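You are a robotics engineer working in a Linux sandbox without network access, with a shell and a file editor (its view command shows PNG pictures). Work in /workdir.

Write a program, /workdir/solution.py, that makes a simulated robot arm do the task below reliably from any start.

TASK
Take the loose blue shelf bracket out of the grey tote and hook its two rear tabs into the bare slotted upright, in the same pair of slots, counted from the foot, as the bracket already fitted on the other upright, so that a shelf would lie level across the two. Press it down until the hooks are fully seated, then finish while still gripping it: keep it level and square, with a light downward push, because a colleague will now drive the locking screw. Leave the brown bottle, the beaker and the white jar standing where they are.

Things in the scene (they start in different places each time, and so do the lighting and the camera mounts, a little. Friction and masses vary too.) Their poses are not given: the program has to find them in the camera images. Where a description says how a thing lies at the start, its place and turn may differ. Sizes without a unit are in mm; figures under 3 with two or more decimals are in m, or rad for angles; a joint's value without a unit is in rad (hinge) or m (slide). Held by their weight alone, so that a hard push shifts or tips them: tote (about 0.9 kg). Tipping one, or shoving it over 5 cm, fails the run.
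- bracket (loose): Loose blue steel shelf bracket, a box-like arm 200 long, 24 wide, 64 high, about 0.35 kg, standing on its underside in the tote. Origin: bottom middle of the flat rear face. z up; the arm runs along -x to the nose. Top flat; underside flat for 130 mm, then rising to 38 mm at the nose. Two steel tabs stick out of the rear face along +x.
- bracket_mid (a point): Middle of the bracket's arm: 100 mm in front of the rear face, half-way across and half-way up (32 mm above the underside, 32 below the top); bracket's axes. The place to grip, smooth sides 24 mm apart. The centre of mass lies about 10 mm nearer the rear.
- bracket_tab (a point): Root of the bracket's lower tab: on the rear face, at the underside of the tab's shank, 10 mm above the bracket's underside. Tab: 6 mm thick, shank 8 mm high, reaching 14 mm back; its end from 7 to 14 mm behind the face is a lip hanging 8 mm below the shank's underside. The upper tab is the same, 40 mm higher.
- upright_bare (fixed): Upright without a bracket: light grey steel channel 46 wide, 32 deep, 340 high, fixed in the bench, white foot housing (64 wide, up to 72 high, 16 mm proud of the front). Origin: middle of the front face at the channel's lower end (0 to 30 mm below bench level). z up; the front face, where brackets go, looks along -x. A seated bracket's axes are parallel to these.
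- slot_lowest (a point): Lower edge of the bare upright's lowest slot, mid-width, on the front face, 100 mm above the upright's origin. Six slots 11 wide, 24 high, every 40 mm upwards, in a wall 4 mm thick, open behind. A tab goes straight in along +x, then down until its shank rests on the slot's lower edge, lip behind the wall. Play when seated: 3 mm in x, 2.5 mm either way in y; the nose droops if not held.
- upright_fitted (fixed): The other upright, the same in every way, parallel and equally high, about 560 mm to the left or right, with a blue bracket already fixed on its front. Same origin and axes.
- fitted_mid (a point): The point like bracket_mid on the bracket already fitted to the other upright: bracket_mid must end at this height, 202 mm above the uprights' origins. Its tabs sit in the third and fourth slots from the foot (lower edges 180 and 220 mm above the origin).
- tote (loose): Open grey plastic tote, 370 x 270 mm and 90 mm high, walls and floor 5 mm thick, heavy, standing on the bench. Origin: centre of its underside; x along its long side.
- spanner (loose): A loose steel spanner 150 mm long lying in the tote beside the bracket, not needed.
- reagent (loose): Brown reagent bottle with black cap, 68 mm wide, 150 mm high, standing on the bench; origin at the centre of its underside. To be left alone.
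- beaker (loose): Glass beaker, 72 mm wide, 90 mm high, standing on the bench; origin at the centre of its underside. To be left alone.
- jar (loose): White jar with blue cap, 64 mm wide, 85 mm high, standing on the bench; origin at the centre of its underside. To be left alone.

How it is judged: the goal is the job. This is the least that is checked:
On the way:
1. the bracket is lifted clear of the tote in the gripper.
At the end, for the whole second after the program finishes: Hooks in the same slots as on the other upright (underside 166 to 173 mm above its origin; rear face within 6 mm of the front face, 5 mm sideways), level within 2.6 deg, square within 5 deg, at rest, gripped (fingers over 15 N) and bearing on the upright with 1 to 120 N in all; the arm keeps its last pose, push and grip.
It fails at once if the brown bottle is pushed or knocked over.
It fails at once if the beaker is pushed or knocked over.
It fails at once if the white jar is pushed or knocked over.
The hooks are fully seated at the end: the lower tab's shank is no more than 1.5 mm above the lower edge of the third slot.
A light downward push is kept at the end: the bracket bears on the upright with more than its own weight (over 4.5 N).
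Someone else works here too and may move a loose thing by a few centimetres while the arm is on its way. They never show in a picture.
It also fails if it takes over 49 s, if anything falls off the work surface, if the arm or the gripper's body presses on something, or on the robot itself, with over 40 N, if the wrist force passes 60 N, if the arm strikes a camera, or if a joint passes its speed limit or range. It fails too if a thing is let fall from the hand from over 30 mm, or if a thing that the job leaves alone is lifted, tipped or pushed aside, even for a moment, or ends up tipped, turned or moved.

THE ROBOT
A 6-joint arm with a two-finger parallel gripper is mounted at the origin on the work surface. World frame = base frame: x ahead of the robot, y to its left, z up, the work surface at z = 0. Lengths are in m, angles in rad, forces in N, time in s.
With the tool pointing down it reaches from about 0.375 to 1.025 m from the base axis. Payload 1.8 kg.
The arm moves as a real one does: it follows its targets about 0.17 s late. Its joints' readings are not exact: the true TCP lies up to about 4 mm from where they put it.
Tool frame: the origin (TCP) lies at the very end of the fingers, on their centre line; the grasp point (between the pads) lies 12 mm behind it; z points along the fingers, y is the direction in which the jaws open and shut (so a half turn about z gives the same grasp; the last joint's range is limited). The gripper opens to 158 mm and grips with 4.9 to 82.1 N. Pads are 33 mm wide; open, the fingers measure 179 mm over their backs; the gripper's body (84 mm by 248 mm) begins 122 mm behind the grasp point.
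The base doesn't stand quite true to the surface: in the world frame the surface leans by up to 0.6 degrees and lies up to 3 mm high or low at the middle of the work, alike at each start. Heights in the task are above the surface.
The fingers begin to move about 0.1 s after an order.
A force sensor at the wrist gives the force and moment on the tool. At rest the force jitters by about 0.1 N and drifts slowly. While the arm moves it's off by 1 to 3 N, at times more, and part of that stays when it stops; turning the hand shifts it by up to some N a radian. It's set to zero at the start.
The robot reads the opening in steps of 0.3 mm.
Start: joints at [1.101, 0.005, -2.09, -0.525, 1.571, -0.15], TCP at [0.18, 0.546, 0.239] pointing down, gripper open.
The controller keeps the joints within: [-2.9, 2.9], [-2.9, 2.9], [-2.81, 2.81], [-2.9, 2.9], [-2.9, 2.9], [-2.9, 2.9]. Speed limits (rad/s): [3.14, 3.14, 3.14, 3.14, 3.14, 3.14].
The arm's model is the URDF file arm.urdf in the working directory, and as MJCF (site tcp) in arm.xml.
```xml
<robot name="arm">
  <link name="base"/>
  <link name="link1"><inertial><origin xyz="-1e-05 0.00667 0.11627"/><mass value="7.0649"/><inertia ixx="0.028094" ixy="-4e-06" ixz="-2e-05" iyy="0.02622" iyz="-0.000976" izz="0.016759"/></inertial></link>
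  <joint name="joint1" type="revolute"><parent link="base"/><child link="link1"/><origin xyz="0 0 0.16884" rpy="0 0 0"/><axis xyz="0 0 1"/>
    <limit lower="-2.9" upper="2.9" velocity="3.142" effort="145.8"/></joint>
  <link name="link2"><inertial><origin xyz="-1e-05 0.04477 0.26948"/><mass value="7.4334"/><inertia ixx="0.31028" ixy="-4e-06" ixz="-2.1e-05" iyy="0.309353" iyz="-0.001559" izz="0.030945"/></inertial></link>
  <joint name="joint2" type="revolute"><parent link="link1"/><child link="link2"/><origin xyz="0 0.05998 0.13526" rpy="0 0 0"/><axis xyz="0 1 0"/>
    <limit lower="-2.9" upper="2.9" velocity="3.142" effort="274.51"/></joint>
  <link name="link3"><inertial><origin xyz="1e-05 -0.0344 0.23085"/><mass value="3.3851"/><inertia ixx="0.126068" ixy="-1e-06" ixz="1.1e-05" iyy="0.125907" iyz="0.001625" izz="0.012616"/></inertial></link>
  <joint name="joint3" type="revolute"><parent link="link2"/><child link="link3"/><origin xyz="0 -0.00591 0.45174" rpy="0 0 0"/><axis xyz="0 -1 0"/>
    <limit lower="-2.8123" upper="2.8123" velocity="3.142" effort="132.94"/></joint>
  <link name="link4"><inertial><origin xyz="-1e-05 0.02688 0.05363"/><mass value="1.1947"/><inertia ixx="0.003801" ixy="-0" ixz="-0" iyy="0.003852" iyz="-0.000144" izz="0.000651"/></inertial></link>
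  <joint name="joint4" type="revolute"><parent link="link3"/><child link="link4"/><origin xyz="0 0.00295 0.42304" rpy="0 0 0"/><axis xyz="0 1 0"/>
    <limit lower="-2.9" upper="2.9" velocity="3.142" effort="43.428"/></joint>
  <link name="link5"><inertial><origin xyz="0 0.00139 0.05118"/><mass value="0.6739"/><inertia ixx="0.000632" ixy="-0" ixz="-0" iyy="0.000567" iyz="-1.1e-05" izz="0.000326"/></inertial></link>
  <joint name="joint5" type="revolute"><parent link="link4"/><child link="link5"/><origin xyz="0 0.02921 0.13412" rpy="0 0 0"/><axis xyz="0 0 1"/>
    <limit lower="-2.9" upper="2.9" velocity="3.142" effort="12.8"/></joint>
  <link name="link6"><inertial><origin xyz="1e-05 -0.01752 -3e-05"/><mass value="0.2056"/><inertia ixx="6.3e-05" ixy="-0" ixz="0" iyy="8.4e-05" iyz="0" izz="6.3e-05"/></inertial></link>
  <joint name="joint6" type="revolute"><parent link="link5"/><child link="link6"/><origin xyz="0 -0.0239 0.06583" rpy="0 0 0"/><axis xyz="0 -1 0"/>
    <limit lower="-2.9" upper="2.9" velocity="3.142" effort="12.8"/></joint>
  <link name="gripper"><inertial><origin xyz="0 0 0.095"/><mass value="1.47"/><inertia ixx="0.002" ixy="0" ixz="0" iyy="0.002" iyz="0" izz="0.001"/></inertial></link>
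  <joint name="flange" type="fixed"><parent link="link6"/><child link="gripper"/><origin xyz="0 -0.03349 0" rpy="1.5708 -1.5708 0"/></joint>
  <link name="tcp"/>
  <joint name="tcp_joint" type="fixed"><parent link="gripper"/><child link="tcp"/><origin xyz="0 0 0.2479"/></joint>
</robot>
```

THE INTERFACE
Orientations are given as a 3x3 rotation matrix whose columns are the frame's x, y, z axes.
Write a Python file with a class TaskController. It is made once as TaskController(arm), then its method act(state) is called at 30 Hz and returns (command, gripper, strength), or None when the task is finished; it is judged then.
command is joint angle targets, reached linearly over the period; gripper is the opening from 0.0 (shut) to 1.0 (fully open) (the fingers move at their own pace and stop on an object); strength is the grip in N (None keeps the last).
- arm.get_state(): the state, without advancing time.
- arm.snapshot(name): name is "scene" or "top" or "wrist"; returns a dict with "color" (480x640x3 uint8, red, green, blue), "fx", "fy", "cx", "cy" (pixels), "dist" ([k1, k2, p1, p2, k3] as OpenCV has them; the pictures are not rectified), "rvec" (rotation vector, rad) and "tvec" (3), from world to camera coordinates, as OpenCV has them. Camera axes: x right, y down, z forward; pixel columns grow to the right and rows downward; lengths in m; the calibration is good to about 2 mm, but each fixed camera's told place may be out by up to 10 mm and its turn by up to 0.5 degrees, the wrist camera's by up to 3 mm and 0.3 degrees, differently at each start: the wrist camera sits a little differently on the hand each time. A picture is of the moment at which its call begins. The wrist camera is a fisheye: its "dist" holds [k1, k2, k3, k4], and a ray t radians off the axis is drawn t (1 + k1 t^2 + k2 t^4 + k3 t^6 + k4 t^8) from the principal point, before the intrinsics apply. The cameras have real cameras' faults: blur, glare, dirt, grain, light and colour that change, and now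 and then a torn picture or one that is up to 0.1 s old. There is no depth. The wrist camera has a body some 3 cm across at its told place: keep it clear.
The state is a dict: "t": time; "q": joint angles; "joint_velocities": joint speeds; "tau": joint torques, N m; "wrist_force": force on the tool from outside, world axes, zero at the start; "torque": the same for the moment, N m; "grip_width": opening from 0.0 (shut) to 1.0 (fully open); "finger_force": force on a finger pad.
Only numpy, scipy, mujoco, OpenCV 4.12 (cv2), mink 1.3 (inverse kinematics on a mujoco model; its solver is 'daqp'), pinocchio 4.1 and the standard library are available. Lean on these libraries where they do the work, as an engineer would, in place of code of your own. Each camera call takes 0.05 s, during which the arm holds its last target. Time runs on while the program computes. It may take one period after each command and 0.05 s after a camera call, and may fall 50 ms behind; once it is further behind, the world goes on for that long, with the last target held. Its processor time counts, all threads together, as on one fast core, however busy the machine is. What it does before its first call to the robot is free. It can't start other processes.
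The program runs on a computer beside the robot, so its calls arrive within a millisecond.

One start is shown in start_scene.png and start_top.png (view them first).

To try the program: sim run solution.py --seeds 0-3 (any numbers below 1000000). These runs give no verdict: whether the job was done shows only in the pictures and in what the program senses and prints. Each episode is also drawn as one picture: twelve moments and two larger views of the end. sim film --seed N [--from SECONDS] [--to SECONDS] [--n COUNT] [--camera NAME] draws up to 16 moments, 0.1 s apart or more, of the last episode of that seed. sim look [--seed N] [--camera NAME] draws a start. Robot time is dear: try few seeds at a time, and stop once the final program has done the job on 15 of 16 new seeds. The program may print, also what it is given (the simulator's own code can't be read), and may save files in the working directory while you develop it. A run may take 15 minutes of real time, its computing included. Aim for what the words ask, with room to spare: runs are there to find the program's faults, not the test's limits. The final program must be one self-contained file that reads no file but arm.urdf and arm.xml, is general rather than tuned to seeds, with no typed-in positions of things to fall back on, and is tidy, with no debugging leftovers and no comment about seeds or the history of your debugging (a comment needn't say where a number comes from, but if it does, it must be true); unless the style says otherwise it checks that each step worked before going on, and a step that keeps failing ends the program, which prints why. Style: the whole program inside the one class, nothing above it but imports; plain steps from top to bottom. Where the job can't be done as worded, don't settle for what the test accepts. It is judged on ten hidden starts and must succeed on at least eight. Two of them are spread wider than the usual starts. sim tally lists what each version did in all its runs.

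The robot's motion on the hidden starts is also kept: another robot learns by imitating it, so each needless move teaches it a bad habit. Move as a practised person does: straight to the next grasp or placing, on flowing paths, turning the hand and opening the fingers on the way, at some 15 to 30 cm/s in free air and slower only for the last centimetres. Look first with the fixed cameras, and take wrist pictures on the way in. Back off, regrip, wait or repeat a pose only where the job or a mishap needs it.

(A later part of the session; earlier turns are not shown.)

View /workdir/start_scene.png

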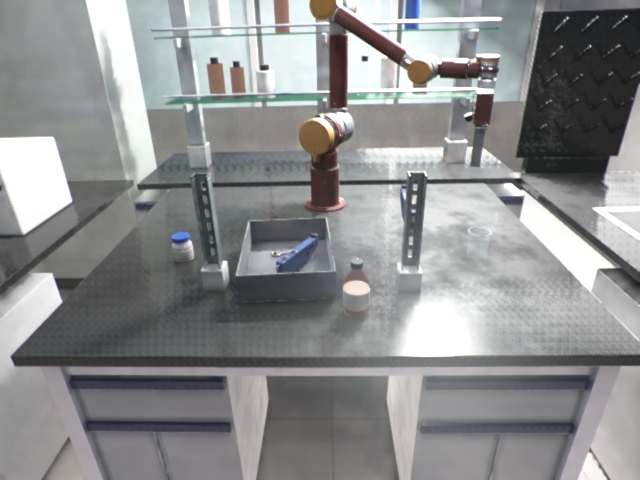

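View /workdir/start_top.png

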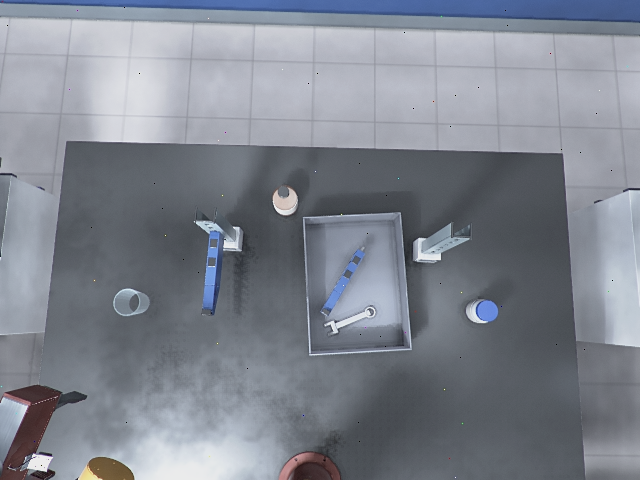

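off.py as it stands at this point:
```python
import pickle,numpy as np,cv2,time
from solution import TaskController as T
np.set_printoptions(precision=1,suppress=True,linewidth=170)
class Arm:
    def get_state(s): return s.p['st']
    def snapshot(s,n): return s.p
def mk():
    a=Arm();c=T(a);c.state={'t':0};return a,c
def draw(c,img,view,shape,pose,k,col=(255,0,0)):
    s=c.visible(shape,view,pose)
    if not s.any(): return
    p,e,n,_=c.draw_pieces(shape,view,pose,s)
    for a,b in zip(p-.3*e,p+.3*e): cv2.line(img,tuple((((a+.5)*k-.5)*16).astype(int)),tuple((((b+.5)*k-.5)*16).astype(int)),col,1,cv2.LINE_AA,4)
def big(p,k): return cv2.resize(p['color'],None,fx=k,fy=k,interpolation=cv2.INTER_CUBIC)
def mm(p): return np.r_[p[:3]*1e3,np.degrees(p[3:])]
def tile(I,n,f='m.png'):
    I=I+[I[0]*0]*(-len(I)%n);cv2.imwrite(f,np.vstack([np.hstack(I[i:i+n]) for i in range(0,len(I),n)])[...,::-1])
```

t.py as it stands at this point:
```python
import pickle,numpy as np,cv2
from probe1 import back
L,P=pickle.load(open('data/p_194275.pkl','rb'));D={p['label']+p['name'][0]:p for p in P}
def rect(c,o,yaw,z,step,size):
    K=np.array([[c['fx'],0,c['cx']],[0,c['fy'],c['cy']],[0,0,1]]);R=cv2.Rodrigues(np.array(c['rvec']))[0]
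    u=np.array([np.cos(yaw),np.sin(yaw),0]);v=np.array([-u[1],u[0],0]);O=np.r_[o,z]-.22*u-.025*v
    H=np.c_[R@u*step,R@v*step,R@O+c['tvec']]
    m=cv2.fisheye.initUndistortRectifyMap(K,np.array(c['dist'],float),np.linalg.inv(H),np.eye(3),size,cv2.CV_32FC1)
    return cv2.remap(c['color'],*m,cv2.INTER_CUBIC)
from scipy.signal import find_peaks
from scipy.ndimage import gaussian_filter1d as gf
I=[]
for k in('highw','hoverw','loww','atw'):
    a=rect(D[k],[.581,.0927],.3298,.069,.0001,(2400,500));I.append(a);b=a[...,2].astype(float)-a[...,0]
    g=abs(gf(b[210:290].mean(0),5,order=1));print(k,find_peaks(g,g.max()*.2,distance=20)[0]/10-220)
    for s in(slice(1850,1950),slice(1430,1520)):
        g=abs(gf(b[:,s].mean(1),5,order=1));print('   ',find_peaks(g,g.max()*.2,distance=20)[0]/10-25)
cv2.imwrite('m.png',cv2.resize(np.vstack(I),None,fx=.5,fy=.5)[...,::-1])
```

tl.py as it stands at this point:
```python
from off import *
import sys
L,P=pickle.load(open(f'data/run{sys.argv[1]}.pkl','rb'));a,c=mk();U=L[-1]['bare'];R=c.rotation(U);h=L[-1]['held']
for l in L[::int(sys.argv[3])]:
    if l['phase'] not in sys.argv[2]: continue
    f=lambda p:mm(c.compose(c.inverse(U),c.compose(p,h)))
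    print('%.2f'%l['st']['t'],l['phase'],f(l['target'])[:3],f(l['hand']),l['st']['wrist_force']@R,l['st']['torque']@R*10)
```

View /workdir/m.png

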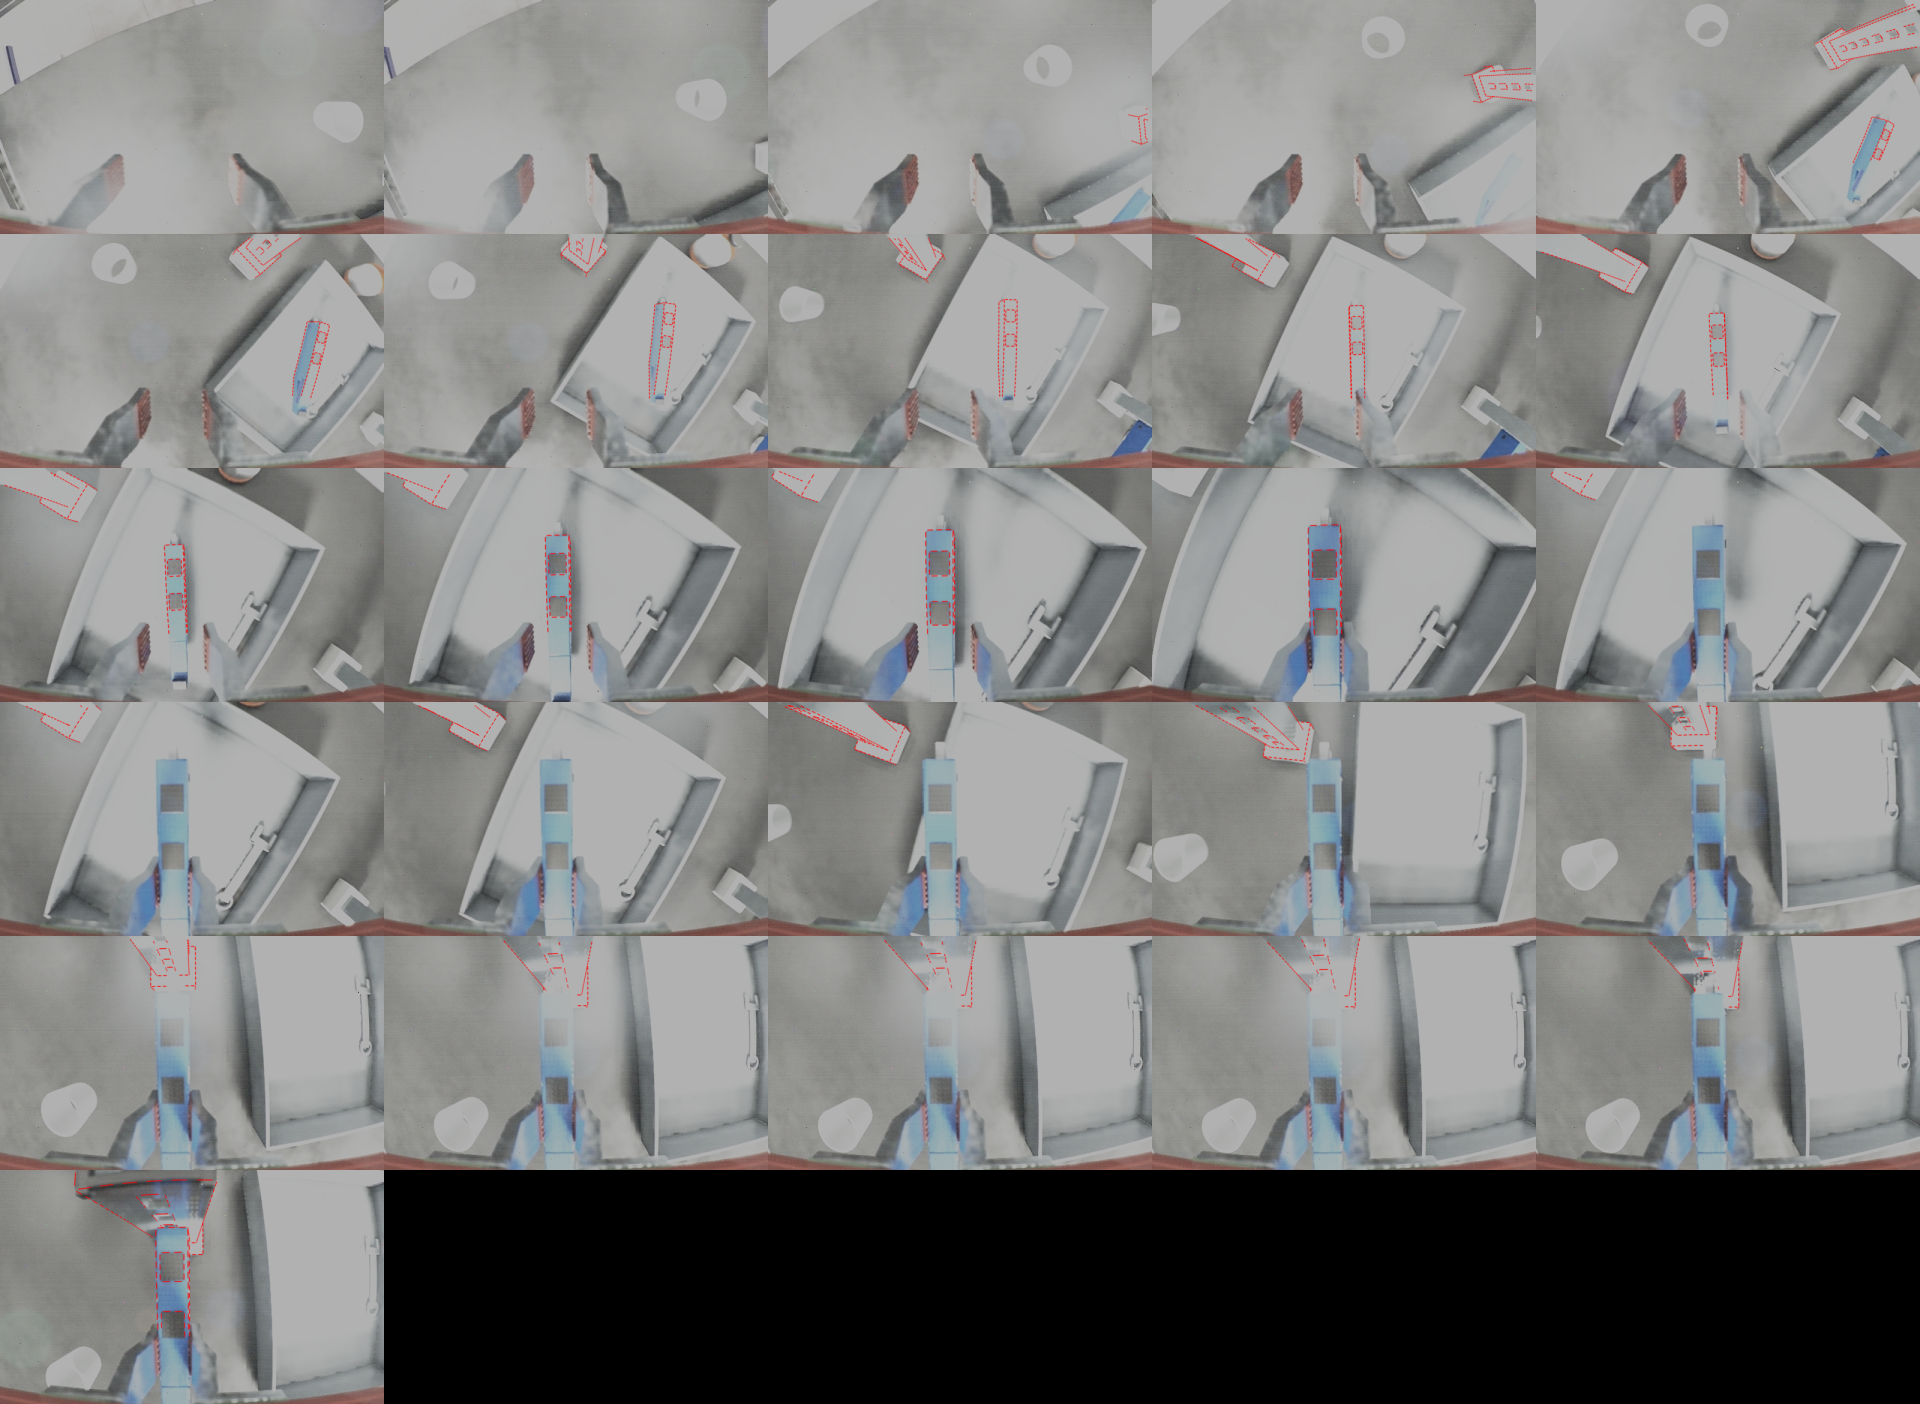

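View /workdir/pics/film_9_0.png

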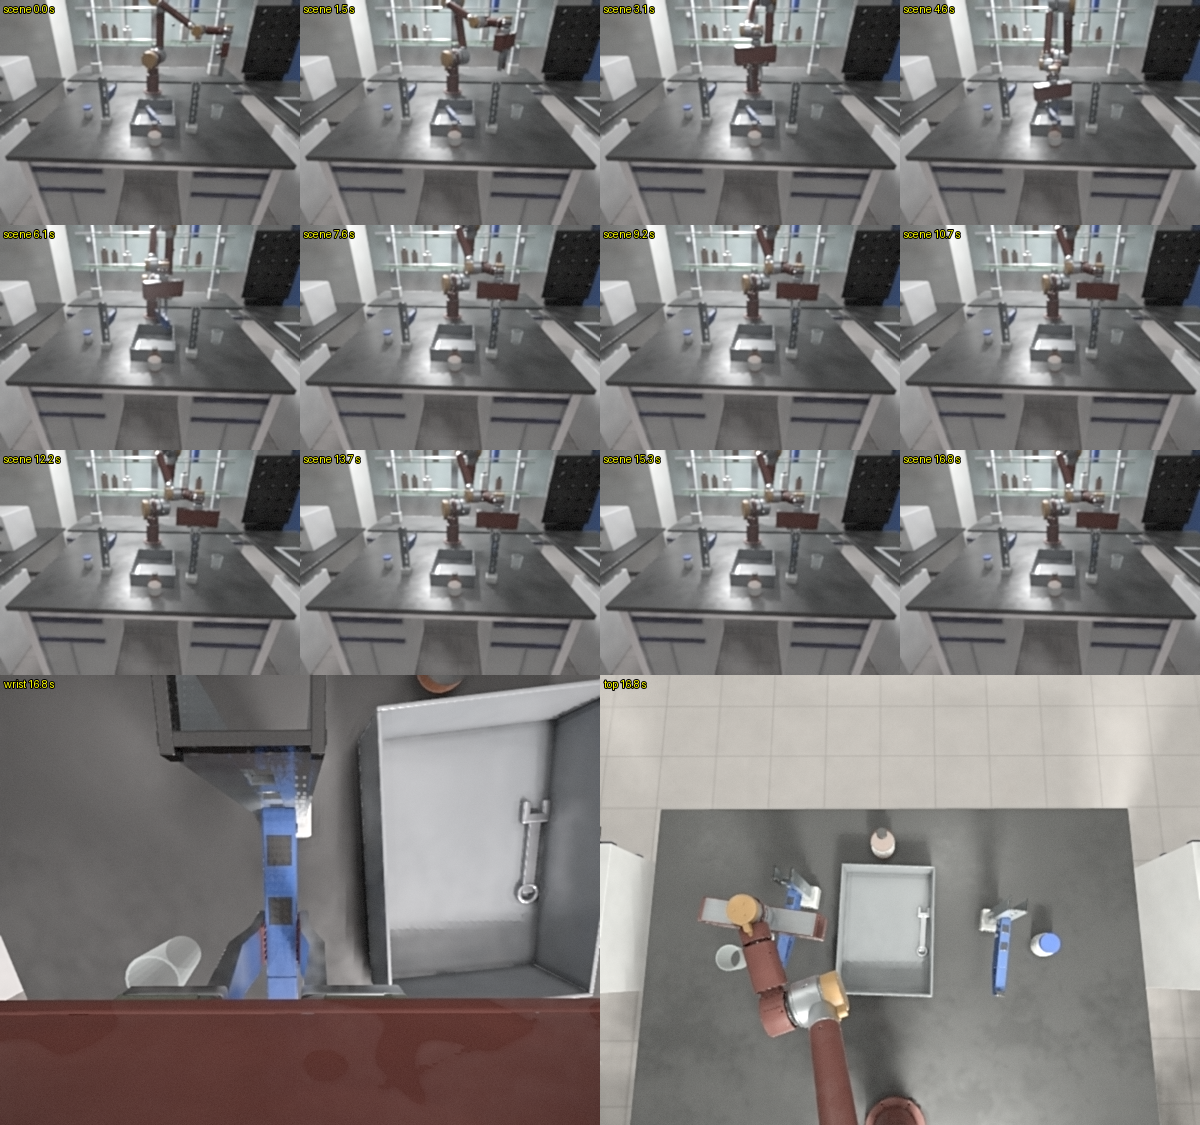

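```bash
cd /workdir; cat > tj.py <<'E'
from off import *
import sys
L,P=pickle.load(open(f'data/run{sys.argv[1]}.pkl','rb'));a,c=mk();c.commanded.update(L[0]['st']['q'])
t=np.array([l['st']['t'] for l in L]);q=np.array([l['st']['q'] for l in L]);Q=[]
for l in L: c.command(l['target']);Q.append(c.commanded.q.copy())
Q=np.array(Q);tt=np.arange(0,t[-1],.005)
tk=np.c_[t[2:]-.0333,t[2:]].ravel();Qk=np.stack([Q[:-2],Q[1:-1]],1).reshape(-1,6)
from scipy.signal import lfilter
def model(d,tau,j):
    u=np.interp(tt-d,tk,Qk[:,j])-Q[0,j];k=np.exp(-.005/tau);return np.interp(t,tt,lfilter([1-k],[1,-k],u))+Q[0,j]
im=np.full((1500,1900,3),255,np.uint8)
for j in range(6):
    r=min((np.std(model(d,tau,j)-q[:,j]),d,tau) for d in np.arange(0,.2,.005) for tau in np.arange(.01,.2,.01));print(j,np.array(r)*1e3)
    e=q[:,j]-model(r[1],r[2],j);y0=125+250*j
    cv2.line(im,(0,y0),(1900,y0),(0,0,0))
    for v,col in((e*1e4,(0,0,255)),(np.clip((Q[:,j]-Q[-1,j])*2e3,-120,120),(255,0,0)),(np.clip((q[:,j]-Q[-1,j])*2e3,-120,120),(0,160,0))):
        cv2.polylines(im,[np.c_[t/t[-1]*1900,y0-v].astype(np.int32)],False,col,1,cv2.LINE_AA)
for s in range(int(t[-1])+1): cv2.putText(im,str(s),(int(s/t[-1]*1900),15),0,.5,(0,0,0))
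cv2.imwrite('m.png',im)
E
python3 tj.py 0; cat > t.py <<'E'
from off import *
I=[]
for s in range(3):
    L,P=pickle.load(open(f'data/run{s}.pkl','rb'));a,c=mk();c.held=L[-1]['held']
    for p in P[-3:-1]:
        a.p=p;v=c.take_picture('wrist');im=big(p,4)
        f=c.fit_shape(c.bare_shape,v,L[-1]['bare'],np.diag(np.square([.003,.003,.006,.005,.005,.01])));print(mm(f.pose),mm(c.compose(v.hand,c.held)))
        draw(c,im,v,c.bare_shape,f.pose,4);I.append(im[:560,450:1500])
tile(I,2,'m1.png')
E
python3 t.py
```

View /workdir/m.png

View /workdir/m1.png

```text
0 [ 2.5 80.  90. ]
1 [ 2.9 95.  80. ]
2 [  3.  85. 100.]
3 [  3.3  65.  110. ]
4 [  1.9 195.  190. ]
5 [  1.3  55.  110. ]
[637.1 265.1 -32.8   0.1  -0.2  -8.3] [617.5 266.1 155.8   0.1  -0.2  -8.1]
[636.3 265.2 -29.8   0.2   0.   -8.3] [637.1 262.8 136.2  -0.2  -0.3  -8.2]
[ 701.6 -245.4  -28.5   -0.    -0.2    7.8] [ 676.4 -249.1  155.     0.     0.1    7.8]
[ 701.2 -245.5  -26.2    0.    -0.2    7.8] [ 701.1 -246.   140.    -0.1   -0.3    7.9]
[610.4 311.4  -9.8  -0.1  -0.3  -6.9] [588.9 311.5 175.1  -0.   -0.5  -6.7]
[610.3 311.7  -8.2  -0.1  -0.2  -6.6] [610.2 311.7 156.9  -0.1  -0.6  -6.8]
```

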